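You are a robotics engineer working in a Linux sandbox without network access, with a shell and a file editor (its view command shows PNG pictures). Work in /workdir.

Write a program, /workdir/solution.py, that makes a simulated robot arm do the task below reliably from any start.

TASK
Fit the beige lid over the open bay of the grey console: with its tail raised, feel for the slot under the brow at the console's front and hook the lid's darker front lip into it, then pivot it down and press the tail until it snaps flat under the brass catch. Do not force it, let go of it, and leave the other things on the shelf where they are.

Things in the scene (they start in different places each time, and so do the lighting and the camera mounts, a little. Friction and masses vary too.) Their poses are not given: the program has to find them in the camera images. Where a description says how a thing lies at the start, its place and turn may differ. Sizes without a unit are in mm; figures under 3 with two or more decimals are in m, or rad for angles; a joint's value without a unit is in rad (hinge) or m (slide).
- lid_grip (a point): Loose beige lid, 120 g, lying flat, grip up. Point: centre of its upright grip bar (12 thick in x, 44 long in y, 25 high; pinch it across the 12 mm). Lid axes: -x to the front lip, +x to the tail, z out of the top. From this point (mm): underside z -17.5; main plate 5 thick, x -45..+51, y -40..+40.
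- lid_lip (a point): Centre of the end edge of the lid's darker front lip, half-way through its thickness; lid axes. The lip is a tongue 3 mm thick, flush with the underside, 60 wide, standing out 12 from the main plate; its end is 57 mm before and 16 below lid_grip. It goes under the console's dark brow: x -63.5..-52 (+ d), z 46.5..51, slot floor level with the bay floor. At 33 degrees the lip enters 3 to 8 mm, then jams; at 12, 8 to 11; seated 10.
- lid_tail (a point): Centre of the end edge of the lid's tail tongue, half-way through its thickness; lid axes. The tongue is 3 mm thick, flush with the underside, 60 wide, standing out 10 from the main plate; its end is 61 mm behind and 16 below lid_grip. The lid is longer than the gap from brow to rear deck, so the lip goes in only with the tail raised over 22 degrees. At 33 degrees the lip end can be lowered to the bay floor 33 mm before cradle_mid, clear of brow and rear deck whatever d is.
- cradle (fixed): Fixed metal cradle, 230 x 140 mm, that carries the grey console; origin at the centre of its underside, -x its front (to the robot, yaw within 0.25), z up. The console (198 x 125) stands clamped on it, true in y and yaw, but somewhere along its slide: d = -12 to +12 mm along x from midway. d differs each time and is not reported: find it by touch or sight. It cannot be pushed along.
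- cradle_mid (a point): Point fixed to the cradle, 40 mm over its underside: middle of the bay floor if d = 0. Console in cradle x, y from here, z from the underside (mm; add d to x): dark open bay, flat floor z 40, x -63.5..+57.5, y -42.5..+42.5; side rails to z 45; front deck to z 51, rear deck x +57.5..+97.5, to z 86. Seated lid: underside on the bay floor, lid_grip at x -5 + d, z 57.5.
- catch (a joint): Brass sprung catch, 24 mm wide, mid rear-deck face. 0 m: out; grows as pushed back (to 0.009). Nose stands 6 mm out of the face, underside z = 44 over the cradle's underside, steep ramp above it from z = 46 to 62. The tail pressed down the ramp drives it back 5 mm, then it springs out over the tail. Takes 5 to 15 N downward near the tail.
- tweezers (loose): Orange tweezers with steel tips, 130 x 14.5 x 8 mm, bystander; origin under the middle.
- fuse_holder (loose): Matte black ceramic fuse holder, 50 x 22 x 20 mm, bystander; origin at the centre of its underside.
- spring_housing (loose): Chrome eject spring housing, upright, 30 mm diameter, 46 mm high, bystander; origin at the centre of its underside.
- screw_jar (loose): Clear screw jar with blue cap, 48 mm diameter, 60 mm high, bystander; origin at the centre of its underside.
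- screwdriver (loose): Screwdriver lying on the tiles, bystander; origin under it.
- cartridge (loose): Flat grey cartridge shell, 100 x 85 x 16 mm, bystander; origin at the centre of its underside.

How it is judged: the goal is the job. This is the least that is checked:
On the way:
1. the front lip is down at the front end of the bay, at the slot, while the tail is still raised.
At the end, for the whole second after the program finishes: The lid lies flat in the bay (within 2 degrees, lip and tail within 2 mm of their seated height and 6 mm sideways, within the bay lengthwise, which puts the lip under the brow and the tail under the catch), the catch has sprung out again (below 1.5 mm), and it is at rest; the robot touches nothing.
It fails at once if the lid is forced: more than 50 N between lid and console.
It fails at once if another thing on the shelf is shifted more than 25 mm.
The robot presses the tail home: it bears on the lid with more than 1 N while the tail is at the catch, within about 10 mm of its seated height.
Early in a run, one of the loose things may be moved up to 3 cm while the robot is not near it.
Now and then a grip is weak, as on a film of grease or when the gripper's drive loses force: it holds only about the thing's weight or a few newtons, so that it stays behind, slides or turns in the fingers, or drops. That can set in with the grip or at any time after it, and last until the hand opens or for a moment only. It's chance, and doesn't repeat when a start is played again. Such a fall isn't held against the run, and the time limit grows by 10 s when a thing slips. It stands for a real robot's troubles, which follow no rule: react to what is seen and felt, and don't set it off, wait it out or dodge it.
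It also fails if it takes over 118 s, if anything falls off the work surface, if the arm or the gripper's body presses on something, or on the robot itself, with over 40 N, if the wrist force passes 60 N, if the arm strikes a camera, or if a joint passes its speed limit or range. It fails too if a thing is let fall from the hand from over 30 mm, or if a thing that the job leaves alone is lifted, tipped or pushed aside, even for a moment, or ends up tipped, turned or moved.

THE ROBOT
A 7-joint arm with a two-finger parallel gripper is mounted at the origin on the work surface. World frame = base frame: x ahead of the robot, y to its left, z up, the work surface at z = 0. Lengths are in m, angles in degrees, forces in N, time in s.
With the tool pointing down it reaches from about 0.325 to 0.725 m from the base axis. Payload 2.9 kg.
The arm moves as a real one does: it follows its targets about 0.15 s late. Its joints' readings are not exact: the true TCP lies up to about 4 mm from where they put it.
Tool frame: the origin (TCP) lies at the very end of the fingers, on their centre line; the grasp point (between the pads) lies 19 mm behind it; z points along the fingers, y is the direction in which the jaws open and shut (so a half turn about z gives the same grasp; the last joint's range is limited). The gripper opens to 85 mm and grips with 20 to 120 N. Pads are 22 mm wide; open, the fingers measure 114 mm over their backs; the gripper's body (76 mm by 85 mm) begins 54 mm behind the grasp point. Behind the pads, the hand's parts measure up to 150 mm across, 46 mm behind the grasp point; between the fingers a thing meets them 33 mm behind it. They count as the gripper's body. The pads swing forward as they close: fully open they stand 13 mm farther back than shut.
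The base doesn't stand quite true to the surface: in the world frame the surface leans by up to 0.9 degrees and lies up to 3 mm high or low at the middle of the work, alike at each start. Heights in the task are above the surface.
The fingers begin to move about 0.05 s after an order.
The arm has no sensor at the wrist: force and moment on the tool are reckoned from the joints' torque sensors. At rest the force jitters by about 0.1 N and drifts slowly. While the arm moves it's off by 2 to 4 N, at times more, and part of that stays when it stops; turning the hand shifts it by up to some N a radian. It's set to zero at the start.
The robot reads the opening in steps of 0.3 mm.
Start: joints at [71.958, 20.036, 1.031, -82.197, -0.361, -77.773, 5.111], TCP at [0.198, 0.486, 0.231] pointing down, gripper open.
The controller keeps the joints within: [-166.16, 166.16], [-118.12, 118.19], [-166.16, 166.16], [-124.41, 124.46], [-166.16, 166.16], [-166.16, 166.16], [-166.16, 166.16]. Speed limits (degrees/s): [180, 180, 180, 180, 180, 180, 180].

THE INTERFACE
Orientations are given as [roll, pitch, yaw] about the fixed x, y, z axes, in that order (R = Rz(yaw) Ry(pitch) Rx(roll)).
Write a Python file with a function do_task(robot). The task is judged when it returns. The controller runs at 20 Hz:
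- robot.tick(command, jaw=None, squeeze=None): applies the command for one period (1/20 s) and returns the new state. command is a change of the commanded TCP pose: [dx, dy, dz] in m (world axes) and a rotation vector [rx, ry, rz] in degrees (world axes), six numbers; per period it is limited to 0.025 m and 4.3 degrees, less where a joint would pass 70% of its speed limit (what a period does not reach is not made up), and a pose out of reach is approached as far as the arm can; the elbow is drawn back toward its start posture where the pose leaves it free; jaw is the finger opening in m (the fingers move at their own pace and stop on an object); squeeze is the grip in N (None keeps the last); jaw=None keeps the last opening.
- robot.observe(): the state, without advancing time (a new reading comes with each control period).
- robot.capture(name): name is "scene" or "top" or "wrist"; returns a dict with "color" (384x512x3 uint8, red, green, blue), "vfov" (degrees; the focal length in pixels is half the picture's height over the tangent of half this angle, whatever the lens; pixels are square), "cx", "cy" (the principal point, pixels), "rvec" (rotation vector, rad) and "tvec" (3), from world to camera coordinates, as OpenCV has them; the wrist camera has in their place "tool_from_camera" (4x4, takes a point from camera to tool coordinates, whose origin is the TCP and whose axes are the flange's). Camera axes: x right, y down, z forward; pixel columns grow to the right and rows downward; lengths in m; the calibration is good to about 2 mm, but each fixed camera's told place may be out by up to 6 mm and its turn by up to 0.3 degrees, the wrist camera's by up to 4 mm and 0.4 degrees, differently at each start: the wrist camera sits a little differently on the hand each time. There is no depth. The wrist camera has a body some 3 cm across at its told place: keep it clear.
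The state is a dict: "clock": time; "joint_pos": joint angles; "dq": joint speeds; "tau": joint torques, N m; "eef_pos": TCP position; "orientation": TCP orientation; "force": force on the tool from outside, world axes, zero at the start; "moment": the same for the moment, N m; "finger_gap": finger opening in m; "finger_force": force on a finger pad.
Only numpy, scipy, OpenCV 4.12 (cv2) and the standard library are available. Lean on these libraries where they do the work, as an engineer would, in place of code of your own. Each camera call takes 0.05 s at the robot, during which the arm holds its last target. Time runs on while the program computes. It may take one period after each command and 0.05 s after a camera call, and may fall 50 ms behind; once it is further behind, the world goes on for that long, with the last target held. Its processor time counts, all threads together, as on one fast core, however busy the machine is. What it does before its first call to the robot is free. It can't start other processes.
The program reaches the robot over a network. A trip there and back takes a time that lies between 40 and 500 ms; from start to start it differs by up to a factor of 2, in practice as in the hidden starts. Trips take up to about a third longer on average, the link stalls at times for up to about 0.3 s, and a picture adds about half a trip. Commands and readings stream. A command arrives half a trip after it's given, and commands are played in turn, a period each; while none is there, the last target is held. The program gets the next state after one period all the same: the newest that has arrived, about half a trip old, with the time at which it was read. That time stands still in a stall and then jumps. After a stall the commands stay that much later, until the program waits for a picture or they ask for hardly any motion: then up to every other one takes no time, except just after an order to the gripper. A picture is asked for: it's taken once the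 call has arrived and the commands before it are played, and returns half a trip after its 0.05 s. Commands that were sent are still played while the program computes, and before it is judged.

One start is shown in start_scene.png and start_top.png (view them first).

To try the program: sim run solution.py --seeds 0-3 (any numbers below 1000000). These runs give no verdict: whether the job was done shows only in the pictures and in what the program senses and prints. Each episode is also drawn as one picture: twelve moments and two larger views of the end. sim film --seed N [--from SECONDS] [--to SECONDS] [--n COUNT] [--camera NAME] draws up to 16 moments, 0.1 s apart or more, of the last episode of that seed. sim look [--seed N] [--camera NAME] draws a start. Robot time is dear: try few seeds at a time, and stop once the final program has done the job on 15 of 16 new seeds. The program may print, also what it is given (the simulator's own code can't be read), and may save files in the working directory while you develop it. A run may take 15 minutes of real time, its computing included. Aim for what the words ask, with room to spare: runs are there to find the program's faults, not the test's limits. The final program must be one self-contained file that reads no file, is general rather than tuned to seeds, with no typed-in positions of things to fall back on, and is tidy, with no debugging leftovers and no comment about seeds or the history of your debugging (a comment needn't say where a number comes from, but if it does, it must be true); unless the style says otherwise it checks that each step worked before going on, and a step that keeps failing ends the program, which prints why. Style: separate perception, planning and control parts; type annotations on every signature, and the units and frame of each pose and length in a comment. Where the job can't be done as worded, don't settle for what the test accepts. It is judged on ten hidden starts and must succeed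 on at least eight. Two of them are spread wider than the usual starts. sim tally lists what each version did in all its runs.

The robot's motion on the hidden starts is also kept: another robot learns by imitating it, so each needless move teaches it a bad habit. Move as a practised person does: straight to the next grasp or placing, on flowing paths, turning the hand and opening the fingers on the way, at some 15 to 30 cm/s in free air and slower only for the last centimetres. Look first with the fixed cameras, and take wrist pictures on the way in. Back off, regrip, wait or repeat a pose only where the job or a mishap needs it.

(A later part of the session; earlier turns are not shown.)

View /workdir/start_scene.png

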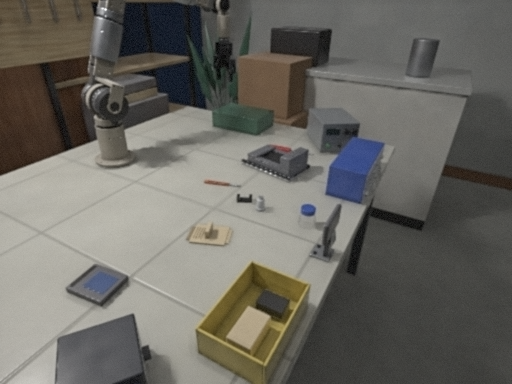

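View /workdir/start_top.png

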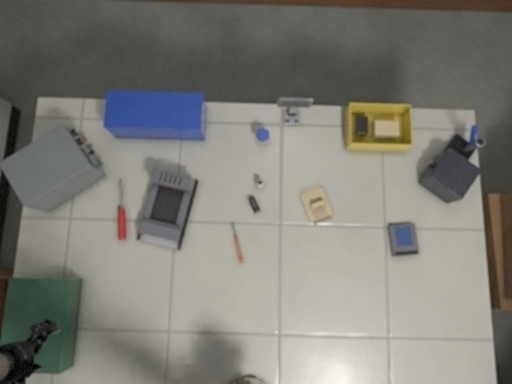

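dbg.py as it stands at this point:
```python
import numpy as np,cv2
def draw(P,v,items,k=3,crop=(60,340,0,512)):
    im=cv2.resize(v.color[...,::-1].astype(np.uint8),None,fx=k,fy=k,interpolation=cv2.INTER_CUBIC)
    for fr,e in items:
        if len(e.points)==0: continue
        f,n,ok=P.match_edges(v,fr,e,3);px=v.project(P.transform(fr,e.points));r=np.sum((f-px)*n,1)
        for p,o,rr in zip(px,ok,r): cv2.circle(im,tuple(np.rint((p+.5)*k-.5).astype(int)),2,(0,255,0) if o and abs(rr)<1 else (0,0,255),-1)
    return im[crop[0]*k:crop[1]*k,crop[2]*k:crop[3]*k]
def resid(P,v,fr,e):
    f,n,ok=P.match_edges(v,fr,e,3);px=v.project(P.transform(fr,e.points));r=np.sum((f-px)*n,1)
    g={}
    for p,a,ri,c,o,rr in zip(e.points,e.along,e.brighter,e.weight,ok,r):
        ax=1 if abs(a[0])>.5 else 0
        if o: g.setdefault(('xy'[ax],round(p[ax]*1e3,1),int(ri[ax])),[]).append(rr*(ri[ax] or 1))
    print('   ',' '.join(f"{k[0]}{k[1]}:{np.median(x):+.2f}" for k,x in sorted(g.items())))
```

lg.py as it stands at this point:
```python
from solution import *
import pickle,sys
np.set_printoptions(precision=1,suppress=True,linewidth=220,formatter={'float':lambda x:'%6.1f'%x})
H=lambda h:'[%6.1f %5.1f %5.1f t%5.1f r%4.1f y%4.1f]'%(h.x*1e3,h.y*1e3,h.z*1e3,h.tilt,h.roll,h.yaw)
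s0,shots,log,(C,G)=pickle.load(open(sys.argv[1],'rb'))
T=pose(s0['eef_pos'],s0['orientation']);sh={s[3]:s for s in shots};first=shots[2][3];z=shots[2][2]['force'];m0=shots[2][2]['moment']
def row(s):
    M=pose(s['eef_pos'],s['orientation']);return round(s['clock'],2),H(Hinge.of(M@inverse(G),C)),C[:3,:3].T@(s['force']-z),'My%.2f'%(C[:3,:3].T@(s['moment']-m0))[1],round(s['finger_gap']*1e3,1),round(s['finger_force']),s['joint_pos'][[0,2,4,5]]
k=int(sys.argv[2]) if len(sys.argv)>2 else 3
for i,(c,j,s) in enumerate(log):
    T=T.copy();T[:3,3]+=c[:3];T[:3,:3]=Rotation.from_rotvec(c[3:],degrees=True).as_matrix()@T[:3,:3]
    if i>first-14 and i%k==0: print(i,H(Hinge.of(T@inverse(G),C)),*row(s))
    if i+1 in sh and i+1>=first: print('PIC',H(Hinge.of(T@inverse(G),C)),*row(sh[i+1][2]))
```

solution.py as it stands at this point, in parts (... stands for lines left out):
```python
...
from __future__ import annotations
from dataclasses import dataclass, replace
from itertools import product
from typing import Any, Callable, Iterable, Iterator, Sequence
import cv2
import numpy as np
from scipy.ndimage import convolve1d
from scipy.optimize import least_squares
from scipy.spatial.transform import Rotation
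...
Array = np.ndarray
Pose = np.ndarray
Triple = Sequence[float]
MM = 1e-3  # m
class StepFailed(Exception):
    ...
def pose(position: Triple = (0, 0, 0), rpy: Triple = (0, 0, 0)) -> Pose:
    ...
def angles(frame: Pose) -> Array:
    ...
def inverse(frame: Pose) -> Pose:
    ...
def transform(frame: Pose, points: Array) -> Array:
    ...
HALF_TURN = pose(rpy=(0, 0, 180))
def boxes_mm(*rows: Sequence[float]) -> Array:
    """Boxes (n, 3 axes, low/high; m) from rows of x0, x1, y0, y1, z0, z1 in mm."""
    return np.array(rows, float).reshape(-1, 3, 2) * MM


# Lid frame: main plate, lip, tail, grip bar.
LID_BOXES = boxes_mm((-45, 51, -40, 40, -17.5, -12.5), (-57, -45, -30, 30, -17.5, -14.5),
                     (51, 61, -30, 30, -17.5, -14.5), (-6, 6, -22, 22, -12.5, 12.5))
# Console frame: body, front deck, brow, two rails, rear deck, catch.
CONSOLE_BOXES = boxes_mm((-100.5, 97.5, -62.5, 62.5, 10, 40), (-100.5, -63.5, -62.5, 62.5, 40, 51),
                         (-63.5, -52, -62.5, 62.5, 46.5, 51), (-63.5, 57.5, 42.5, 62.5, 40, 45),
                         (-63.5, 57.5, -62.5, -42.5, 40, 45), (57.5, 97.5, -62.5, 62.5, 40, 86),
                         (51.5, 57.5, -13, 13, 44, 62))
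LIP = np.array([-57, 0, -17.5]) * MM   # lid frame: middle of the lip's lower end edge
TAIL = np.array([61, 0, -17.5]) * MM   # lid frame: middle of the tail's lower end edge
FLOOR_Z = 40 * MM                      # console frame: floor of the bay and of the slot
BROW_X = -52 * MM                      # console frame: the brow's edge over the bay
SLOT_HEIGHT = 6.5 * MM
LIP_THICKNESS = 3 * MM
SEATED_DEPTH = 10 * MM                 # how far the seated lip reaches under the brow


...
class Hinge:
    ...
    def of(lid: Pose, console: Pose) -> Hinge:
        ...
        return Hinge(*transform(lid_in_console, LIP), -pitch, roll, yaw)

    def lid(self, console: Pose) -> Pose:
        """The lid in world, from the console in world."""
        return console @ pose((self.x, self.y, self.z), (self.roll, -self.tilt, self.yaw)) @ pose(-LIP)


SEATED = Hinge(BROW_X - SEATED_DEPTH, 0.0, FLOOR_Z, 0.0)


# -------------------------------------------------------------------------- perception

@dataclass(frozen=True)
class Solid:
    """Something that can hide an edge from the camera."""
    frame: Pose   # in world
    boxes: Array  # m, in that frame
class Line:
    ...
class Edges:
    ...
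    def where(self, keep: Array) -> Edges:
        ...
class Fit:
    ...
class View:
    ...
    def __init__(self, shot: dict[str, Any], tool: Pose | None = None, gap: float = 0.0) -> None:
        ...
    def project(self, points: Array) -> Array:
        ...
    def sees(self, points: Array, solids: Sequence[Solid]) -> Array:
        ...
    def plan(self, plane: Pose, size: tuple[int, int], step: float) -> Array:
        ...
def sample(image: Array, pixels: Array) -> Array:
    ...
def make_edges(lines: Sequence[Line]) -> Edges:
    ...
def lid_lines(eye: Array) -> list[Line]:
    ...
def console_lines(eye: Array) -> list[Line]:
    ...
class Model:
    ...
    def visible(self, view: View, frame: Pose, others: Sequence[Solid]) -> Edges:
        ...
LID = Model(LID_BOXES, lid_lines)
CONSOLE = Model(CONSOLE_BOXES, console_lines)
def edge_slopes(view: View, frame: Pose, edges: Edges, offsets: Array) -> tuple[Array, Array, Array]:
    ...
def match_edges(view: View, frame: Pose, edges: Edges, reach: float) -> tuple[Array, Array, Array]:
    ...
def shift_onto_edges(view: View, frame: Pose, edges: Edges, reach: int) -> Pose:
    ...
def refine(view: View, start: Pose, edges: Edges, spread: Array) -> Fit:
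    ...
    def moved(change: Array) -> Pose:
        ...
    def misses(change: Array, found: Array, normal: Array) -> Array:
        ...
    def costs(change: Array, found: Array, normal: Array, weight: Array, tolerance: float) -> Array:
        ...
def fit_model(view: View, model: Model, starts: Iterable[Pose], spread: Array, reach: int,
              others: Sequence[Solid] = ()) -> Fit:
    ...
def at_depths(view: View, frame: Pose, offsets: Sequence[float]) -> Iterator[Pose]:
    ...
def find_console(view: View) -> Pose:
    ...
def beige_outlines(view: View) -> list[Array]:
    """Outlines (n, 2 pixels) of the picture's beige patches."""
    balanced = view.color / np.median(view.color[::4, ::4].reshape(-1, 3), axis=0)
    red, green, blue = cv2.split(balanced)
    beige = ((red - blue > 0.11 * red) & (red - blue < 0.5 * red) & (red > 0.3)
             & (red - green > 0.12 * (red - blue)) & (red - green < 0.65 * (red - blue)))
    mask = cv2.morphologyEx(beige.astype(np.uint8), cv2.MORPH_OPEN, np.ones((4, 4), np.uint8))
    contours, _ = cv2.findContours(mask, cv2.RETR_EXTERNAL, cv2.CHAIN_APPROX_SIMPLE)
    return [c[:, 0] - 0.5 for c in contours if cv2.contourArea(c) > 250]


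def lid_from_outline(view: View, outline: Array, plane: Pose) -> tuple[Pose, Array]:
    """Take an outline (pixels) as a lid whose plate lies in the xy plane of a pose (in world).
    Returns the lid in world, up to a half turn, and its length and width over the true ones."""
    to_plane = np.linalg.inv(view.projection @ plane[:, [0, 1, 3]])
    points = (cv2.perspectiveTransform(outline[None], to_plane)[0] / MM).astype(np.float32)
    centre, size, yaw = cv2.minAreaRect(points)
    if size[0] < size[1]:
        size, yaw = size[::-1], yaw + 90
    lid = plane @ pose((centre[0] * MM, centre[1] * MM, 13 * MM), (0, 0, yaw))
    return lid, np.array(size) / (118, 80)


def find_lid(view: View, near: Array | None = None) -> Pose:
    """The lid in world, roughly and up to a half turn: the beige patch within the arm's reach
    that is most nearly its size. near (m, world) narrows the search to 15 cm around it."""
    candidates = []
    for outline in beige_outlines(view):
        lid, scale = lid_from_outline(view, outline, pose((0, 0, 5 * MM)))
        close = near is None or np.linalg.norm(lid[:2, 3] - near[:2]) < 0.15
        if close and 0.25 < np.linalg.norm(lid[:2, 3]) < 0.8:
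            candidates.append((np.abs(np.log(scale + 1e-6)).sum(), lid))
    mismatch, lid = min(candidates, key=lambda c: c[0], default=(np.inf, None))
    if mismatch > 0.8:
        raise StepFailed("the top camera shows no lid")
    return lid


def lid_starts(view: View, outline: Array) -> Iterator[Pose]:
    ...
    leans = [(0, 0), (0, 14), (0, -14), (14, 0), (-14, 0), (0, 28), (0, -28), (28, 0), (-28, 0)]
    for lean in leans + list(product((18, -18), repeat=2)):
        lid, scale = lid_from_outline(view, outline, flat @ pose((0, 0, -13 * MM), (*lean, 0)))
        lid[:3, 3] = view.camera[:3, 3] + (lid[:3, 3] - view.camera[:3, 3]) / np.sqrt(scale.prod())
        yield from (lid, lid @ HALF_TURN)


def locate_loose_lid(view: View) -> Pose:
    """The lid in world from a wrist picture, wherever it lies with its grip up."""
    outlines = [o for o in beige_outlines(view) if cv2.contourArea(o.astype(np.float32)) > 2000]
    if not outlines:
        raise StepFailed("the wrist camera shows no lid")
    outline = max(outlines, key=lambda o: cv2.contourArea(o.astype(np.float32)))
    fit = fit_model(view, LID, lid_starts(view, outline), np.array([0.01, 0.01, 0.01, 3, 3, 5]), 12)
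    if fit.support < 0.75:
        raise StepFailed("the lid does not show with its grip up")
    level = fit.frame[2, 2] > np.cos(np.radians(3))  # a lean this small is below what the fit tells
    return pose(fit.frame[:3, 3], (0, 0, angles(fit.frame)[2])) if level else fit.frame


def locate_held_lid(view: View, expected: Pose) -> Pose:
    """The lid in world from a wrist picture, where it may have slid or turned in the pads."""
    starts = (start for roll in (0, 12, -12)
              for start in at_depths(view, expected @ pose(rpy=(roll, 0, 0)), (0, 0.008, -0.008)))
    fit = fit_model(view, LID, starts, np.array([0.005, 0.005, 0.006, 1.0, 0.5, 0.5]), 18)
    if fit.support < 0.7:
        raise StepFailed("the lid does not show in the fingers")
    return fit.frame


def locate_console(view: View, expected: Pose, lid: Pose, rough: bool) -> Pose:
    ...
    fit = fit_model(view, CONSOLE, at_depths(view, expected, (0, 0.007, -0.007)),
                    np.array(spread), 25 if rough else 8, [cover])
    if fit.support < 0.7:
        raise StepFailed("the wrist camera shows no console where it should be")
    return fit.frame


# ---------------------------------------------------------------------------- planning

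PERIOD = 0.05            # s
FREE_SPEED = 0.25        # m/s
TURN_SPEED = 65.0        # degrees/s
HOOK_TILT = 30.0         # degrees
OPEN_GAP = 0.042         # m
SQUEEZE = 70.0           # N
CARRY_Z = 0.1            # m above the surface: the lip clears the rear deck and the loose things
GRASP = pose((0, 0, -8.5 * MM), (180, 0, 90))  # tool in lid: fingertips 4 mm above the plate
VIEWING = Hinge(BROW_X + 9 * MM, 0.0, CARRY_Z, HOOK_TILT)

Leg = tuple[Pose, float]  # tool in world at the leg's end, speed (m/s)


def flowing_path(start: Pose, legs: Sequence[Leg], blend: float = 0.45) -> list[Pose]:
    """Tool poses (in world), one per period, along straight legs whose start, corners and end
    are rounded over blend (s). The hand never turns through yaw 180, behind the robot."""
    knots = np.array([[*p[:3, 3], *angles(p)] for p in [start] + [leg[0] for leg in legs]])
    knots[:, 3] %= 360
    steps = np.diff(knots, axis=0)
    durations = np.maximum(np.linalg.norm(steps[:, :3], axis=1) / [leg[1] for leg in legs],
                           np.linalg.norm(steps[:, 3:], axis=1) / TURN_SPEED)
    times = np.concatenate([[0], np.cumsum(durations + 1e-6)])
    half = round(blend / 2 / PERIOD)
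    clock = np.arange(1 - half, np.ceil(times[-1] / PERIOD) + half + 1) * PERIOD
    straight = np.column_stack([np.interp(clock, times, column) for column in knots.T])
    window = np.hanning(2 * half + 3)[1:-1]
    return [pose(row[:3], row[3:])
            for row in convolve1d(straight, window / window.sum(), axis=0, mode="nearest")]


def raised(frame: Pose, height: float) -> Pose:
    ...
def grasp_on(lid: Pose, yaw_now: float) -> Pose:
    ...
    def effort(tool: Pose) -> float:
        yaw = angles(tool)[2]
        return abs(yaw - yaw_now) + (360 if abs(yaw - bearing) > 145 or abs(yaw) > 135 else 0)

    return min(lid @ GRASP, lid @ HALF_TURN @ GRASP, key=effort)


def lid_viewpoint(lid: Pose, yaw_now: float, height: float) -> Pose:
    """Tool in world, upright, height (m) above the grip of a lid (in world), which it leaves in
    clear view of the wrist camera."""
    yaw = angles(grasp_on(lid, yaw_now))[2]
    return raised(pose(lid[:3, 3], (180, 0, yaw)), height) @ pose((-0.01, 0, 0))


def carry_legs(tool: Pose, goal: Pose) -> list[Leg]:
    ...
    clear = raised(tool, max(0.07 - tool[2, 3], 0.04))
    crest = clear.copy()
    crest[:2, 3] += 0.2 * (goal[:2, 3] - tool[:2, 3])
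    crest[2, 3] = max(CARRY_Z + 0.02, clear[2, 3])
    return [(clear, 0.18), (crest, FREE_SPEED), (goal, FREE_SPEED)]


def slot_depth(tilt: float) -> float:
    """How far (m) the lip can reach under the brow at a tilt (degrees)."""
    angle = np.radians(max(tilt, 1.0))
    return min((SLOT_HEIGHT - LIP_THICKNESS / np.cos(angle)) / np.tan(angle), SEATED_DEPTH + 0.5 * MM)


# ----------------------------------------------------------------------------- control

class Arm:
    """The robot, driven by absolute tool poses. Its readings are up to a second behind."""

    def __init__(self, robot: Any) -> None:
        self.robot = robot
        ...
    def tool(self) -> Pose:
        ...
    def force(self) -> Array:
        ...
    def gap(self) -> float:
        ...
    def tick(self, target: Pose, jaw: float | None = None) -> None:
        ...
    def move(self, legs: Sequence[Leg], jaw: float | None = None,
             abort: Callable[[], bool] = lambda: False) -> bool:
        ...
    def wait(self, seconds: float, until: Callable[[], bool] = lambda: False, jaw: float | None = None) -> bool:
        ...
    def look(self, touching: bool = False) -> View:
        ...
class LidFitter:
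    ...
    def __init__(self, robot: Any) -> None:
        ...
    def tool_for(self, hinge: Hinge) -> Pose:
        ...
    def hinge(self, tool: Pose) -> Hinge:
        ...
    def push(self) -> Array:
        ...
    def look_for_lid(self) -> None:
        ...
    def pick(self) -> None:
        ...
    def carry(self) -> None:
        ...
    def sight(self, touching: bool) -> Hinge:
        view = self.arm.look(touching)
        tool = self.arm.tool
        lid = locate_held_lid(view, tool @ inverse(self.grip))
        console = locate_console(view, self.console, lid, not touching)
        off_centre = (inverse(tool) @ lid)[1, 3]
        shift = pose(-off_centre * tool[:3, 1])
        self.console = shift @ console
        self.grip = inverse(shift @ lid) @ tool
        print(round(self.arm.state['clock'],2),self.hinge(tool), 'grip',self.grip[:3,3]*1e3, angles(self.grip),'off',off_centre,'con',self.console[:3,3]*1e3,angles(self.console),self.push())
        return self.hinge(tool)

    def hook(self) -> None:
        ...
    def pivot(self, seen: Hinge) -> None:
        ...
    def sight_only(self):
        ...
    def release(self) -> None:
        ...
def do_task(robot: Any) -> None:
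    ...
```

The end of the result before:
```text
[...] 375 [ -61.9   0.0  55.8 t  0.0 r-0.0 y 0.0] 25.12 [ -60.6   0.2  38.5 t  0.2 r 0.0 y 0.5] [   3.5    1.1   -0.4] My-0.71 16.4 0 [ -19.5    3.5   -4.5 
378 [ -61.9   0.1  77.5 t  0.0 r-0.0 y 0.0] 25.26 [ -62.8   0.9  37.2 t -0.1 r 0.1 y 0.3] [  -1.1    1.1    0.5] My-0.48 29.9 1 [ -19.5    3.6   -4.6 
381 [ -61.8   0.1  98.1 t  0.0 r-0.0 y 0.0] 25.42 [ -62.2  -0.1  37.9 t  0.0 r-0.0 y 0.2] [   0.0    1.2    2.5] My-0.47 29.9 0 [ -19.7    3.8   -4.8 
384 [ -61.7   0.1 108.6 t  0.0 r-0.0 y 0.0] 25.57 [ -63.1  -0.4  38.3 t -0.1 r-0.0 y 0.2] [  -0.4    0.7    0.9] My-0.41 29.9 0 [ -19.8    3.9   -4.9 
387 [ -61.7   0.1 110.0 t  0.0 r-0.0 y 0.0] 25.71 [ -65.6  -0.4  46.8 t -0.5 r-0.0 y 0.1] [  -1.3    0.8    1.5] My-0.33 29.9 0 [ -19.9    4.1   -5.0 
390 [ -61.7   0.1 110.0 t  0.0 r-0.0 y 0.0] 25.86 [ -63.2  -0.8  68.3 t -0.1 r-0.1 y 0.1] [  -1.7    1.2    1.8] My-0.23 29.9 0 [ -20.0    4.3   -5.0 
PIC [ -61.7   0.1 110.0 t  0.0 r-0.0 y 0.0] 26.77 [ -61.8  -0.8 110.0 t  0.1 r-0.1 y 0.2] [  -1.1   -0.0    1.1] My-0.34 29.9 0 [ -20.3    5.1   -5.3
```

```bash
cd /workdir; python3 - <<'E'
s=open('solution.py').read()
def R(a,b):
    global s
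    assert a in s,a
    s=s.replace(a,b)
def between(a,b,new):
    global s
    i=s.index(a);j=s.index(b,i) if b else len(s);s=s[:i]+new+s[j:]
R('''TAIL = np.array([61, 0, -17.5]) * MM   # lid frame: middle of the tail's lower end edge
''','')
R('''

SEATED = Hinge(BROW_X - SEATED_DEPTH, 0.0, FLOOR_Z, 0.0)
''','''
    @property
    def hooked(self) -> bool:
        """Is the lip in the slot under the brow?"""
        return (BROW_X - 15 * MM < self.x < BROW_X - 1.5 * MM and abs(self.y) < 13 * MM
                and self.z < FLOOR_Z + 7 * MM and abs(self.yaw) < 10)

    @property
    def centred(self) -> bool:
        """Will the plate pass between the side rails?"""
        return abs(self.y) < 2.7 * MM and abs(self.roll) < 2.2
''')
between("def locate_loose_lid","# ---------------------------------------------------------------------------- planning",'''def locate_loose_lid(view: View, console: Pose) -> Pose:
    """The lid in world from a wrist picture, wherever it lies with its grip up. The console
    (in world) may hide part of it."""
    outline = max(beige_outlines(view), key=cv2.contourArea, default=None)
    if outline is None or cv2.contourArea(outline) < 1500:
        raise StepFailed("the wrist camera shows no lid")
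    fit = fit_model(view, LID, lid_starts(view, outline), np.array([0.01, 0.01, 0.01, 3, 3, 5]), 12,
                    [Solid(console, BROW_BOXES)])
    if fit.support < 0.75:
        raise StepFailed("the lid does not show with its grip up")
    level = fit.frame[2, 2] > np.cos(np.radians(2.5))  # the fit cannot tell so small a lean
    return pose(fit.frame[:3, 3], (0, 0, angles(fit.frame)[2])) if level else fit.frame


def locate_lid_near(view: View, expected: Pose, console: Pose) -> Pose:
    """The lid in world from a wrist picture, where it may have slid or rolled from the expected
    pose. The console may hide its lip (both in world)."""
    starts = (start for roll in (0, 12, -12)
              for start in at_depths(view, expected @ pose(rpy=(roll, 0, 0)), (0, 0.008, -0.008)))
    fit = fit_model(view, LID, starts, np.array([0.005, 0.005, 0.006, 1.0, 0.4, 0.5]), 18,
                    [Solid(console, BROW_BOXES)])
    if fit.support < 0.7:
        raise StepFailed("the lid does not show where it should be")
    return fit.frame


def locate_console(view: View, expected: Pose, lid: Pose, rough: bool) -> Pose:
    """The console in world from a wrist picture in which the lid hides part of it. rough says
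    that the expected pose is the top camera's (both poses in world)."""
    spread = [0.01, 0.01, 0.006, 0.6, 0.6, 3] if rough else [0.004, 0.004, 0.003, 0.2, 0.3, 0.3]
    cover = Solid(lid, LID_BOXES + np.array([-2, 2]) * MM)
    fit = fit_model(view, CONSOLE, at_depths(view, expected, (0, 0.007, -0.007)),
                    np.array(spread), 25 if rough else 8, [cover])
    if fit.support < 0.7:
        raise StepFailed("the wrist camera shows no console where it should be")
    return fit.frame


def catch_showing(view: View, console: Pose) -> float:
    """The share of the catch's ramp that shows as brass; all of it when the catch has sprung out
    over the tail. console is in world."""
    ramp = np.array([(51.5 + 6 * u, y, 46 + 16 * u)  # mm, console frame
                     for u, y in product(np.linspace(0.05, 0.9, 12), range(-8, 9, 4))]) * MM
    pixels = view.project(transform(console, ramp))[:, None]
    red, blue = sample(view.color[..., 0], pixels), sample(view.color[..., 2], pixels)
    return float(np.mean(red - blue > 0.38 * red))


''')
R("LIP = np.array","BROW_BOXES = CONSOLE_BOXES[1:3]\nLIP = np.array")
R("[c[:, 0] - 0.5 for c in contours","[c[:, 0].astype(np.float32) - 0.5 for c in contours")
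R("points = (cv2.perspectiveTransform(outline[None], to_plane)[0] / MM).astype(np.float32)","points = cv2.perspectiveTransform(outline[None], to_plane)[0] / MM")
R("def find_lid(view: View, near: Array | None = None)","def find_lid(view: View)")
R(''' near (m, world) narrows the search to 15 cm around it.''','')
R('''        close = near is None or np.linalg.norm(lid[:2, 3] - near[:2]) < 0.15
        if close and 0.25''','''        if 0.25''')
between("CARRY_Z =","Leg =",'''CARRY_Z = 0.125          # m, world: TCP height at which the lid clears the rear deck and loose things
SEARCH_Z = 0.16          # m, world: TCP height for looking for a lid that may lie on something
GRASP = pose((0, 0, -8.5 * MM), (180, 0, 90))  # tool in lid: fingertips 4 mm above the plate
VIEWING = Hinge(BROW_X + 9 * MM, 0.0, 0.075, HOOK_TILT)  # over the bay, on the way in

''')
between("def lid_viewpoint","def slot_depth",'''def lid_viewpoint(lid: Pose, yaw_now: float, z: float) -> Pose:
    """Tool in world, upright at height z (m, world) over a lid (in world) that it leaves in clear
    view of the wrist camera. yaw_now is the hand's yaw (degrees)."""
    yaw = angles(grasp_on(lid, yaw_now))[2]
    return pose((*lid[:2, 3], z), (180, 0, yaw)) @ pose((-0.01, 0, 0))


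def carry_legs(tool: Pose, goal: Pose) -> list[Leg]:
    """Straight up past the loose things, across, and gently down to the goal, so that the arm is
    steady when it arrives (tools in world)."""
    clear = raised(tool, max(0.07 - tool[2, 3], 0.04))
    over = raised(goal, max(CARRY_Z - goal[2, 3], 0.035))
    crest = clear.copy()
    crest[:2, 3] += 0.2 * (goal[:2, 3] - tool[:2, 3])
    crest[2, 3] = max(CARRY_Z, clear[2, 3])
    return [(clear, 0.18), (crest, FREE_SPEED), (over, FREE_SPEED),
            (raised(goal, 0.01), 0.1), (goal, 0.04)]


''')
between("# ----------------------------------------------------------------------------- control",None,'''def pivot_path(start: Hinge, floor: float, jam: float) -> Iterator[Hinge]:
    """Lid poses, one per period, that lower the tail from start to a little past flat while the
    lip follows the slot in. floor (z) and jam (x, at start's tilt) are as felt (m, console frame)."""
    brow = jam + slot_depth(start.tilt)
    at, tick = start, 0
    while at.tilt > -1.5:
        tick += 1
        ease = min(1.0, tick / 6)
        rate = np.interp(at.tilt, (6, 14), (8.0, 18.0)) * ease  # degrees/s, slower on the catch
        tilt = at.tilt - rate * PERIOD
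        at = Hinge(start.x + ease * (brow - slot_depth(tilt) - 1 * MM - start.x),
                   start.y * (1 - ease), start.z + ease * (floor - 0.3 * MM - start.z),
                   tilt, start.roll * (1 - ease), start.yaw * (1 - ease))
        yield at


def unhook_path(start: Hinge) -> list[Hinge]:
    """Waypoints that raise the tail while the lip backs out of the slot."""
    tilts = [tilt for tilt in (12.0, 18.0, 24.0) if tilt > start.tilt]
    backing = [replace(start, x=max(start.x, BROW_X - slot_depth(tilt) + 1.5 * MM), tilt=tilt)
               for tilt in tilts]
    return backing + [replace(start, x=max(start.x, BROW_X + 5 * MM), z=start.z + 1.5 * MM, tilt=HOOK_TILT)]


# ----------------------------------------------------------------------------- control

FORCE_LIMIT = 32.0  # N on the tool: more than any step needs
PRESS_FORCE = 19.0  # N: the catch takes up to 15
ATTEMPTS = 5
LAST_START = 95.0   # s: no attempt is begun after this


class Arm:
    """The robot, driven by absolute tool poses. Its readings follow the commands by up to 1 s."""

    def __init__(self, robot: Any) -> None:
        self.robot = robot
        self.state: dict[str, Any] = robot.observe()
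        self.target: Pose = self.tool   # commanded tool in world
        self.zero: Array = np.zeros(3)  # N, world axes: the reading with nothing touched

    @property
    def tool(self) -> Pose:
        """Measured tool in world."""
        return pose(self.state["eef_pos"], self.state["orientation"])

    @property
    def force(self) -> Array:
        """Contact force on the tool (N, world axes)."""
        return np.asarray(self.state["force"]) - self.zero

    @property
    def gap(self) -> float:
        """Finger opening (m)."""
        return self.state["finger_gap"]

    def loaded(self, limit: float) -> bool:
        """Is the contact force over limit (N)?"""
        return bool(np.linalg.norm(self.force) > limit)

    def tick(self, target: Pose, jaw: float | None = None) -> None:
        """Command a tool pose (in world), and a finger opening (m), for one period."""
        turn = Rotation.from_matrix(target[:3, :3] @ self.target[:3, :3].T).as_rotvec(degrees=True)
        change = np.concatenate([target[:3, 3] - self.target[:3, 3], turn])
        self.state = self.robot.tick(change, jaw=jaw, squeeze=None if jaw is None else SQUEEZE)
        self.target = target

    def move(self, legs: Sequence[Leg], jaw: float | None = None,
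             abort: Callable[[], bool] | None = None) -> bool:
        """Follow the legs, setting the jaws (m) on the way. False if abort cut the move short."""
        path = flowing_path(self.target, legs)
        for i, target in enumerate(path):
            self.tick(target, jaw if i == 0 else None)
            if abort and abort():
                return False
        return True

    def wait(self, seconds: float, jaw: float | None = None,
             until: Callable[[], bool] | None = None) -> bool:
        """Hold still, setting the jaws (m). True as soon as the condition holds."""
        for i in range(round(seconds / PERIOD)):
            self.tick(self.target, jaw if i == 0 else None)
            if until and until():
                return True
        return False

    def look(self, touching: bool = False) -> View:
        """A wrist picture with the arm at rest. In free air this also zeroes the force, and drops
        any part of the commanded motion that the arm could not make."""
        self.wait(0.25)
        shot = self.robot.capture("wrist")
        self.state = self.robot.observe()
        if not touching:
            self.zero = np.asarray(self.state["force"])
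            lag = inverse(self.target) @ self.tool
            if np.linalg.norm(lag[:3, 3]) > 8 * MM or np.linalg.norm(angles(lag)) > 2.5:
                self.wait(0.6)
                self.target = self.tool
        return View(shot, self.tool, self.gap)


class LidFitter:
    """The steps of the job. Each raises StepFailed if it did not work."""

    def __init__(self, robot: Any) -> None:
        self.arm = Arm(robot)
        self.start: Pose = self.arm.tool        # tool in world, out of the top camera's way
        top = View(robot.capture("top"))
        self.console: Pose = find_console(top)  # in world
        self.console_rough = True               # until a wrist picture has shown it
        self.lid: Pose = find_lid(top)          # in world, where it lies or last lay
        self.free_spot: Pose | None = None      # lid in world where it was first picked up
        self.grip: Pose = GRASP                 # tool in lid
        self.gripping = False

    def tool_for(self, hinge: Hinge) -> Pose:
        """Tool in world that holds the lid so."""
        return hinge.lid(self.console) @ self.grip

    def hinge(self, tool: Pose) -> Hinge:
        """How the held lid stands with the tool there (in world)."""
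        return Hinge.of(tool @ inverse(self.grip), self.console)

    def reaction(self) -> Array:
        """Force of the console on the lid (N, console axes)."""
        return self.console[:3, :3].T @ self.arm.force

    def dropped(self) -> bool:
        return self.arm.gap < 7 * MM

    def in_trouble(self) -> bool:
        return self.dropped() or self.arm.loaded(FORCE_LIMIT)

    def check_hold(self) -> None:
        if self.dropped():
            raise StepFailed("the lid slipped out of the fingers")
        if self.arm.loaded(FORCE_LIMIT):
            raise StepFailed("the lid is blocked")

    def look_at_lid(self, z: float) -> View:
        """Find the loose lid exactly, from height z (m, world) over where it should be."""
        arm = self.arm
        arm.move([(lid_viewpoint(self.lid, angles(arm.target)[2], z), FREE_SPEED)], jaw=OPEN_GAP)
        view = arm.look()
        self.lid = locate_loose_lid(view, self.console)
        return view

    def pick(self) -> None:
        """Pinch the lid's bar."""
        arm = self.arm
        if self.lid[2, 2] < np.cos(np.radians(42)):
            raise StepFailed("the lid leans too steeply to be grasped")
        grasp = grasp_on(self.lid, angles(arm.target)[2])
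        self.grip = inverse(self.lid) @ grasp
        legs = [(grasp @ pose((0, 0, -0.04)), 0.18), (grasp @ pose((0, 0, -0.012)), 0.12), (grasp, 0.04)]
        if not arm.move(legs, jaw=OPEN_GAP, abort=lambda: arm.loaded(15)):
            raise StepFailed("the hand met something on the way to the grip")
        arm.wait(2.0, jaw=0.0, until=lambda: arm.loaded(FORCE_LIMIT)
                 or (arm.gap < 15 * MM and arm.state["finger_force"] > SQUEEZE / 2))
        if self.in_trouble() or arm.gap > 15 * MM or arm.state["finger_force"] < 15:
            raise StepFailed("the fingers have no hold on the bar")
        self.gripping = True
        if self.free_spot is None:
            self.free_spot = self.lid

    def carry(self) -> None:
        """Bring the lid over the bay, tail raised."""
        self.arm.move(carry_legs(self.arm.target, self.tool_for(VIEWING)), abort=self.in_trouble)
        self.check_hold()

    def sight(self, touching: bool) -> Hinge:
        """Measure the held lid and the console in one picture, so that the errors of the camera's
        mount and of the joints are the same for both."""
        view = self.arm.look(touching)
        self.check_hold()
        tool = self.arm.tool
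        lid = locate_lid_near(view, tool @ inverse(self.grip), self.console)
        console = locate_console(view, self.console, lid, self.console_rough)
        # The bar is midway between the pads; any offset seen there is the camera's.
        centring = pose(-(inverse(tool) @ lid)[1, 3] * tool[:3, 1])
        self.console, self.console_rough = centring @ console, False
        self.grip = inverse(centring @ lid) @ tool
        slide, height = self.grip[1:3, 3]  # m, lid frame
        if abs(slide) > 18 * MM or height > 3 * MM or self.grip[2, 2] > -np.cos(np.radians(15)):
            raise StepFailed("the lid has slid too far in the fingers")
        return self.hinge(tool)

    def feel_for_slot(self) -> None:
        """Lower the lip until the bay floor is felt, then slide it until the brow stops it."""
        arm = self.arm
        at = replace(VIEWING, z=FLOOR_Z + 2 * MM)
        arm.move([(self.tool_for(replace(at, z=FLOOR_Z + 12 * MM)), 0.08), (self.tool_for(at), 0.03)])
        jam = BROW_X - slot_depth(HOOK_TILT)
        on_floor = False
        while at.z > FLOOR_Z - 12 * MM and at.x > jam - 12 * MM:
            self.check_hold()
            felt = self.hinge(arm.tool)
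            back, _, up = self.reaction()
            if on_floor and back > 4 and felt.x < BROW_X + 2 * MM:
                arm.move([(self.tool_for(replace(at, x=felt.x - 0.5 * MM)), 0.05)])
                return
            if on_floor:
                at = replace(at, x=at.x - (0.015 if at.x > jam - 1.5 * MM else 0.003) * PERIOD)
            elif up > 2.5:
                on_floor = True
                at = replace(at, z=felt.z - 0.5 * MM)
            else:
                at = replace(at, x=max(at.x - 0.006 * PERIOD, BROW_X + 3 * MM), z=at.z - 0.004 * PERIOD)
            arm.tick(self.tool_for(at))
        raise StepFailed("the slot was not felt" if on_floor else "the bay floor was not felt")

    def hook(self) -> Hinge:
        """From over the bay, hook the lip under the brow. Returns how the lid then stands."""
        self.sight(touching=False)
        self.feel_for_slot()
        seen = self.sight(touching=True)
        if not seen.hooked:
            raise StepFailed("the lip is not in the slot")
        return seen

    def unhook(self) -> None:
        """Take the lip out of the slot, and the lid back over the bay."""
        start = self.hinge(self.arm.tool)
        backing = unhook_path(start) if start.hooked else [replace(start, z=start.z + 15 * MM)]
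        legs = [(self.tool_for(hinge), 0.025) for hinge in backing] + [(self.tool_for(VIEWING), 0.06)]
        self.arm.move(legs, abort=self.in_trouble)
        self.check_hold()

    def pivot_and_press(self, seen: Hinge) -> None:
        """Lower the tail about the lip, and press it down the catch until it bears firmly."""
        arm = self.arm
        at = self.hinge(arm.target)
        jam = min(seen.x, BROW_X - slot_depth(seen.tilt) + 1 * MM)
        for at in pivot_path(at, seen.z, jam):
            arm.tick(self.tool_for(at))
            self.check_hold()
        while self.reaction()[2] < PRESS_FORCE and at.z > seen.z - 12 * MM:
            at = replace(at, z=at.z - 0.002 * PERIOD)
            arm.tick(self.tool_for(at))
            self.check_hold()

    def let_go(self) -> None:
        """Ease off, open the fingers and draw the hand back along them."""
        arm = self.arm
        self.gripping = False
        eased = raised(self.tool_for(replace(self.hinge(arm.tool), tilt=0.0)), 0.5 * MM)
        arm.move([(eased, 0.05)])

    def is_home(self, view: View) -> bool:
        """Does the picture show the lid flat in the bay with the catch out over its tail?"""
        self.console = locate_console(view, self.console, self.lid, self.console_rough)
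        self.console_rough = False
        seen = Hinge.of(self.lid, self.console)
        return seen.hooked and abs(seen.tilt) < 2.5 and catch_showing(view, self.console) > 0.7
''')
open('solution.py','w').write(s)
E
cat > t7.py <<'E'
from solution import *
import pickle,time,sys
import solution as P
from dbg import *
np.set_printoptions(precision=2,suppress=True,linewidth=200)
H=lambda h:'[%6.1f %5.1f %5.1f t%5.1f r%4.1f y%4.1f]'%(h.x*1e3,h.y*1e3,h.z*1e3,h.tilt,h.roll,h.yaw)
ims=[]
for f in sys.argv[1:]:
    s0,shots,log,(C,G)=pickle.load(open(f,'rb'))
    n,c,s,_=shots[-1];v=View(c,pose(s['eef_pos'],s['orientation']),s['finger_gap'])
    t=time.time();l=locate_loose_lid(v,C);t=time.time()-t
    l2=locate_lid_near(v,Hinge(-.062,0,.04,0).lid(C),C)
    fit=fit_model(v,CONSOLE,at_depths(v,C,(0,.007,-.007)),np.array([0.004, 0.004, 0.003, 0.2, 0.3, 0.3]),8,[Solid(l,LID_BOXES+np.array([-2,2])*MM)])
    k=fit.frame;print(f,round(t,2),H(Hinge.of(l,k)),H(Hinge.of(l2,k)),round(fit.support,2),(k-C)[:3,3]*1e3,catch_showing(v,k));resid(P,v,k,CONSOLE.visible(v,k,[Solid(l,LID_BOXES+np.array([-2,2])*MM)]))
    ims.append(draw(P,v,[(l,LID.visible(v,l,[Solid(C,BROW_BOXES)])),(k,CONSOLE.visible(v,k,[Solid(l,LID_BOXES+np.array([-2,2])*MM)]))],3,(90,300,120,470)))
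cv2.imwrite('m.png',np.vstack(ims[:3]))
E
python3 t7.py d/r_02089.pk d/r_46972.pk
```

View /workdir/m.png

```text
d/r_02089.pk 0.36 [ -63.3  -0.8  41.9 t -0.5 r-0.2 y-0.1] [ -63.3  -0.6  41.6 t -0.4 r 0.5 y-0.1] 1.0 [1.59 0.81 0.06] 1.0
    x-100.5:+0.23 x-64.2:-0.01 x-52.0:-0.42 x57.5:+0.38 x97.5:-0.09 y-62.5:+0.28 y42.5:+0.05
d/r_46972.pk 0.22 [ -62.8  -4.6  42.6 t  5.2 r-3.1 y 1.0] [ -63.0  -2.4  50.4 t  0.1 r-2.3 y-0.1] 0.95 [-2.18  0.34 -0.65] 0.3
    x-100.5:+0.31 x-64.2:-0.10 x-52.0:-0.77 x57.5:+0.08 x97.5:+0.03 y-62.5:+0.34 y42.5:+0.06
```

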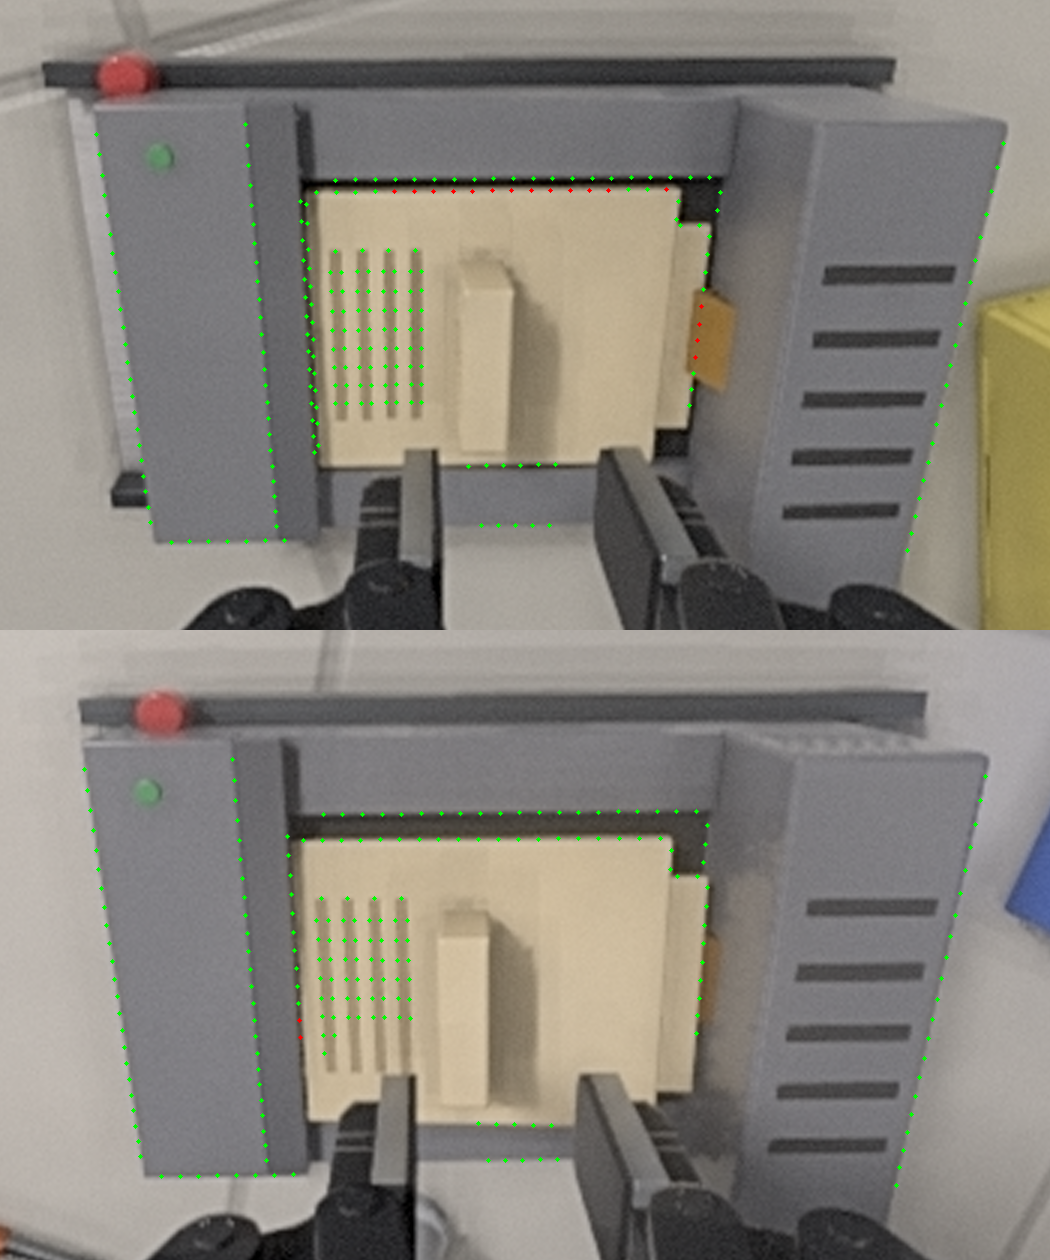

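```bash
cd /workdir; python3 - <<'E'
s=open('solution.py').read()
def R(a,b):
    global s
    assert a in s,a
    s=s.replace(a,b)
def between(a,b,new):
    global s
    i=s.index(a);j=s.index(b,i) if b else len(s);s=s[:i]+new+s[j:]
R("BROW_BOXES = CONSOLE_BOXES[1:3]","OVERHANG_BOXES = CONSOLE_BOXES[[1, 2, 6]]  # the parts that can cover a lid in the bay")
R("BROW_BOXES","OVERHANG_BOXES")
R("def locate_lid_near","def locate_held_lid");R("locate_lid_near","locate_held_lid")
R('''The lid in world from a wrist picture, where it may have slid or rolled from the expected
    pose. The console may hide its lip (both in world).''','''The held lid in world from a wrist picture; it may have slid or rolled in the pads from
    the expected pose. The console may hide its lip (both in world).''')
R("the lid does not show where it should be","the lid does not show in the fingers")
R("SEARCH_Z =","LOOK_Z = 0.1             # m, world: TCP height for looking at the lid on the surface\nCHECK_Z = 0.125          # m, world: the same for the lid in the bay\nSEARCH_Z =")
R("m, world: TCP height for looking for a lid that may lie on something","m, world: the same for a fallen lid, which may lie on something")
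between("    def look_at_lid","    def pick",'''    def look_at_lid(self, z: float) -> View:
        """Find the loose lid exactly, from height z (m, world) over where it should be."""
        arm = self.arm
        legs = [(lid_viewpoint(self.lid, angles(arm.target)[2], z), FREE_SPEED)]
        if arm.target[2, 3] < z - 0.04:
            legs.insert(0, (arm.target @ pose((0, 0, -0.03)), 0.12))
        arm.move(legs, jaw=OPEN_GAP)
        view = arm.look()
        self.lid = locate_loose_lid(view, self.console)
        return view

    def search_for_lid(self, z: float) -> View:
        """As look_at_lid; if the lid is not there, ask the top camera where it went."""
        try:
            return self.look_at_lid(z)
        except StepFailed as failure:
            print(f"{failure}: searching with the top camera")
        self.arm.move([(self.start, FREE_SPEED)])
        self.lid = find_lid(View(self.arm.robot.capture("top")))
        return self.look_at_lid(SEARCH_Z)

''')
between("        while self.reaction()[2] < PRESS","    def is_home",'''        for _ in range(round(4.0 / PERIOD)):
            if self.reaction()[2] < PRESS_FORCE:
                at = replace(at, z=at.z - 0.002 * PERIOD)
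            elif self.hinge(arm.tool).tilt < 0.7:
                return
            arm.tick(self.tool_for(at))
            self.check_hold()
        raise StepFailed("the tail did not come to bear")

    def fit(self) -> None:
        """From the lid seen lying to its tail pressed home."""
        lies_hooked = Hinge.of(self.lid, self.console).hooked
        self.pick()
        if lies_hooked:
            seen = self.sight(touching=True)
        else:
            self.carry()
            seen = self.hook()
        if not seen.ready:
            print("the lip is not squarely in the slot: hooking again")
            self.unhook()
            seen = self.hook()
        if not seen.ready:
            raise StepFailed("the lip does not go squarely into the slot")
        self.pivot_and_press(seen)

    def set_down(self) -> None:
        """Carry the lid back to where it first lay, and lower it until it bears on the surface."""
        arm = self.arm
        if self.hinge(arm.tool).hooked:
            self.unhook()
        resting = grasp_on(self.free_spot, angles(arm.target)[2])
        if (resting[:3, :3] @ inverse(self.grip)[:3, 0]) @ self.free_spot[:3, 0] > 0:
            resting = self.free_spot @ self.grip
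        else:
            resting = self.free_spot @ HALF_TURN @ self.grip
        arm.move(carry_legs(arm.target, raised(resting, 0.01)), abort=self.dropped)
        self.check_hold()
        arm.zero = np.asarray(arm.state["force"])
        arm.move([(raised(resting, -0.01), 0.008)], abort=lambda: self.dropped() or arm.force[2] > 4)

    def let_go(self) -> float:
        """Leave the lid where it is supported, and open the fingers. Returns the height (m, world)
        from which to look at it."""
        arm = self.arm
        held = self.hinge(arm.tool)
        in_bay = held.hooked and held.tilt < 14
        if self.gripping and not in_bay and not self.dropped():
            try:
                self.set_down()
            except StepFailed as failure:
                print(failure)
        fallen = self.gripping and self.dropped()
        if self.gripping:
            self.lid = arm.tool @ inverse(self.grip)
        if not fallen:
            arm.move([(raised(arm.tool, 0.5 * MM), 0.05)], blend=0.2)
        arm.wait(0.2, jaw=OPEN_GAP)
        self.gripping = False
        return CHECK_Z if in_bay else SEARCH_Z

''')
between("    def is_home",None,'''    def is_home(self, view: View) -> bool:
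        """Does the picture show the lid flat in the bay with the catch out over its tail?"""
        if np.linalg.norm(self.lid[:2, 3] - self.console[:2, 3]) > 0.04:
            return False
        try:
            self.console = locate_console(view, self.console, self.lid, self.console_rough)
            self.console_rough = False
        except StepFailed as failure:
            print(f"{failure}: keeping its last pose")
        seen = Hinge.of(self.lid, self.console)
        return seen.hooked and abs(seen.tilt) < 2.5 and catch_showing(view, self.console) > 0.7

    def run(self) -> None:
        """Look, fit and let go, until the lid is seen to be home."""
        view = self.search_for_lid(LOOK_Z)
        for _ in range(ATTEMPTS):
            try:
                self.fit()
            except StepFailed as failure:
                print(failure)
            view = self.search_for_lid(self.let_go())
            if self.is_home(view):
                return
            if self.arm.state["clock"] > LAST_START:
                raise StepFailed("no time is left for another attempt")
        raise StepFailed(f"the lid is not home after {ATTEMPTS} attempts")


def do_task(robot: Any) -> None:
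    try:
        LidFitter(robot).run()
        print("the lid is flat in the bay and the catch is out")
    except StepFailed as failure:
        print(f"giving up: {failure}")
''')
R("        view = self.search_for_lid(LOOK_Z)\n","        self.search_for_lid(LOOK_Z)\n")
R('''        seen = self.sight(touching=True)
        if not seen.hooked:
            raise StepFailed("the lip is not in the slot")
        return seen
''','''        return self.sight(touching=True)
''')
between("    @property\n    def centred","\n\n# ------",'''    @property
    def ready(self) -> bool:
        """Is the lip in the slot, so that the plate will pass, or has passed, between the rails?"""
        centred = abs(self.y) < 2.5 * MM and abs(self.roll) < 2.2
        return self.hooked and (centred or abs(self.tilt) < 2)
''')
R('''             abort: Callable[[], bool] | None = None) -> bool:
        """Follow the legs, setting the jaws (m) on the way. False if abort cut the move short."""
        path = flowing_path(self.target, legs)
        for i, target in enumerate(path):''','''             abort: Callable[[], bool] | None = None, blend: float = 0.45) -> bool:
        """Follow the legs, rounded over blend (s), setting the jaws (m) on the way.
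        False if abort cut the move short."""
        for i, target in enumerate(flowing_path(self.target, legs, blend)):''')
R("blend: float = 0.45) -> list[Pose]","blend: float) -> list[Pose]")
R("x=felt.x - 0.5 * MM)), 0.05)])","x=felt.x - 0.5 * MM)), 0.05)], blend=0.2)")
open('solution.py','w').write(s)
E
cat > rec.txt <<'E'

_task=do_task
_H=lambda h:'[%6.1f %5.1f %5.1f t%5.1f r%4.1f y%4.1f]'%(h.x*1e3,h.y*1e3,h.z*1e3,h.tilt,h.roll,h.yaw)
_jobs=[];_i=LidFitter.__init__;_s=LidFitter.sight;_h=LidFitter.is_home;_l=LidFitter.let_go
def _init(s,r): _jobs.append(s);_i(s,r);s.keep=None
def _sight(s,touching):
    h=_s(s,touching);s.keep=(s.console,s.grip)
    print('%.1f'%s.arm.state['clock'],'seen',_H(h),'cmd',_H(s.hinge(s.arm.target)),'grip',s.grip[:3,3]*1e3,angles(s.grip),'con',s.console[:3,3]*1e3,angles(s.console),'F',s.reaction());return h
def _home(s,v):
    r=_h(s,v);print('%.1f'%s.arm.state['clock'],'end ',_H(Hinge.of(s.lid,s.console)),'catch %.2f'%catch_showing(v,s.console),r);return r
def _let(s):
    print('%.1f'%s.arm.state['clock'],'felt',_H(s.hinge(s.arm.tool)),'cmd',_H(s.hinge(s.arm.target)),s.reaction());return _l(s)
LidFitter.__init__=_init;LidFitter.sight=_sight;LidFitter.is_home=_home;LidFitter.let_go=_let
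class Rec:
    def __init__(s,r): s.r=r;s.log=[];s.shots=[];s.cmd=None
    def observe(s): return s.r.observe()
    def tick(s,c,jaw=None,squeeze=None):
        if '_fault' in globals(): jaw,squeeze=_fault(_jobs[0],jaw,squeeze)
        st=s.r.tick(c,jaw=jaw,squeeze=squeeze);s.log.append((np.array(c),jaw,st));return st
    def capture(s,n):
        c=s.r.capture(n);s.shots.append((n,c,s.r.observe(),len(s.log)));return c
def do_task(robot):
    import pickle,traceback
    np.set_printoptions(precision=1,suppress=True,linewidth=200)
    r=Rec(robot);s0=robot.observe()
    try: _task(r)
    except Exception: print(traceback.format_exc())
    finally:
        name='/workdir/d/r_%05d.pk'%(int(abs(r.shots[0][1]['tvec'][0])*1e8)%100000)
        pickle.dump((s0,r.shots,r.log,_jobs[0].keep),open(name,'wb'));print(name)
E
cat solution.py rec.txt > dev.py; sim run dev.py --seeds 1-3
```

```text
seed 1: ran (27.39 s, 0.6 s of it while the program computed)
  peaks (forces smoothed over 0.04 s; joint_speed as a share of its limit): {'wrist_N': 23.39, 'joint_speed': 0.29}
  printed:
    11.2 seen [ -53.2  12.0  74.9 t 27.9 r 0.6 y-0.2] cmd [ -51.9  12.8  75.4 t 27.9 r 0.7 y-0.4] grip [  0.1   0.1 -10.3] [179.3   1.2  89.9] con [648.8 129.8   2.9] [ 0.4 -1.5 12.7] F [0. 0. 0.]
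    18.2 seen [ -58.1  -0.5  41.0 t 31.0 r-0.1 y 0.1] cmd [ -58.6  -0.3  40.4 t 30.7 r 0.0 y-0.0] grip [  0.1  -0.  -10.6] [179.3   1.3  89.8] con [646.2 129.7   2.8] [ 0.3 -0.7 12.8] F [1.8 0.8 3.8]
    23.4 felt [ -63.2  -1.4  42.6 t -1.5 r-0.0 y 0.7] cmd [ -64.6   0.0  35.9 t -1.7 r 0.0 y 0.0] [-2.6  0.6 19.2]
    25.8 end  [ -62.8  -2.6  42.3 t -1.1 r-0.2 y 0.7] catch 0.92 True
    the lid is flat in the bay and the catch is out
    /workdir/d/r_46972.pk
seed 2: stopped at 0.78 s: the program stopped with an error, or used up its computing time (0.78 s)
  peaks (forces smoothed over 0.04 s; joint_speed as a share of its limit): {'wrist_N': 0.22, 'joint_speed': 0.0}
  printed:
    Traceback (most recent call last):
      File "/workdir/dev.py", line 922, in do_task
        pickle.dump((s0,r.shots,r.log,_jobs[0].keep),open(name,'wb'));print(name)
                                      ^^^^^^^^^^^^^
    AttributeError: 'LidFitter' object has no attribute 'keep'
    giving up: the top camera shows no lid
seed 3: ran (37.08 s, 1.22 s of it while the program computed)
  peaks (forces smoothed over 0.04 s; joint_speed as a share of its limit): {'wrist_N': 28.96, 'joint_speed': 0.26}
  printed:
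    10.1 seen [ -40.8   3.1  80.0 t 29.2 r-1.4 y 1.9] cmd [ -40.1   3.6  81.5 t 29.4 r-1.6 y 1.9] grip [ -0.   -0.2 -11.2] [179.8   1.2 -90.1] con [ 526.3 -224.7   -3.7] [ 0.4 -0.8  2.4] F [0. 0. 0.]
    14.6 seen [ -59.0  -3.1  42.8 t 29.4 r-0.1 y 0.3] cmd [ -59.0  -1.6  43.1 t 29.5 r 0.1 y 0.1] grip [ -0.1   0.5 -13.5] [179.7   1.2 -90. ] con [ 527.2 -223.9   -3.6] [ 0.3 -1.4  2.2] F [ 4.7 -1.   2.2]
    the lip is not squarely in the slot: hooking again
    17.0 seen [ -42.9  -0.9  74.6 t 29.5 r-0.4 y 0.2] cmd [ -42.6  -0.1  74.1 t 29.6 r-0.4 y-0.0] grip [ -0.1   0.2 -12.2] [179.7   1.6 -90.1] con [ 527.9 -223.7   -3.5] [ 0.3 -1.8  2.3] F [0. 0. 0.]
    21.0 seen [ -55.5  -2.3  42.9 t 29.7 r 0.3 y-0.8] cmd [ -51.7   0.0  43.4 t 29.9 r 0.0 y-0.0] grip [ -0.    0.6 -14.2] [179.8   1.6 -90. ] con [ 527.6 -224.    -3.8] [ 0.3 -1.8  2.2] F [-0.6  0.4  9.6]
    24.1 felt [ -63.3  -0.6  43.9 t -0.6 r 0.3 y-0.3] cmd [ -62.6   0.0  41.8 t -1.7 r 0.0 y-0.0] [-0.9  2.8 21. ]
    the lid does not show with its grip up: searching with the top camera
    35.5 end  [ -60.8  -1.7  44.3 t -1.3 r-0.4 y 0.0] catch 1.00 True
    the lid is flat in the bay and the catch is out
    /workdir/d/r_82773.pk
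seed 1 drawn, picture: /workdir/pics/film_9_1.png
seed 3 drawn, picture: /workdir/pics/film_9_3.png
3 run
```

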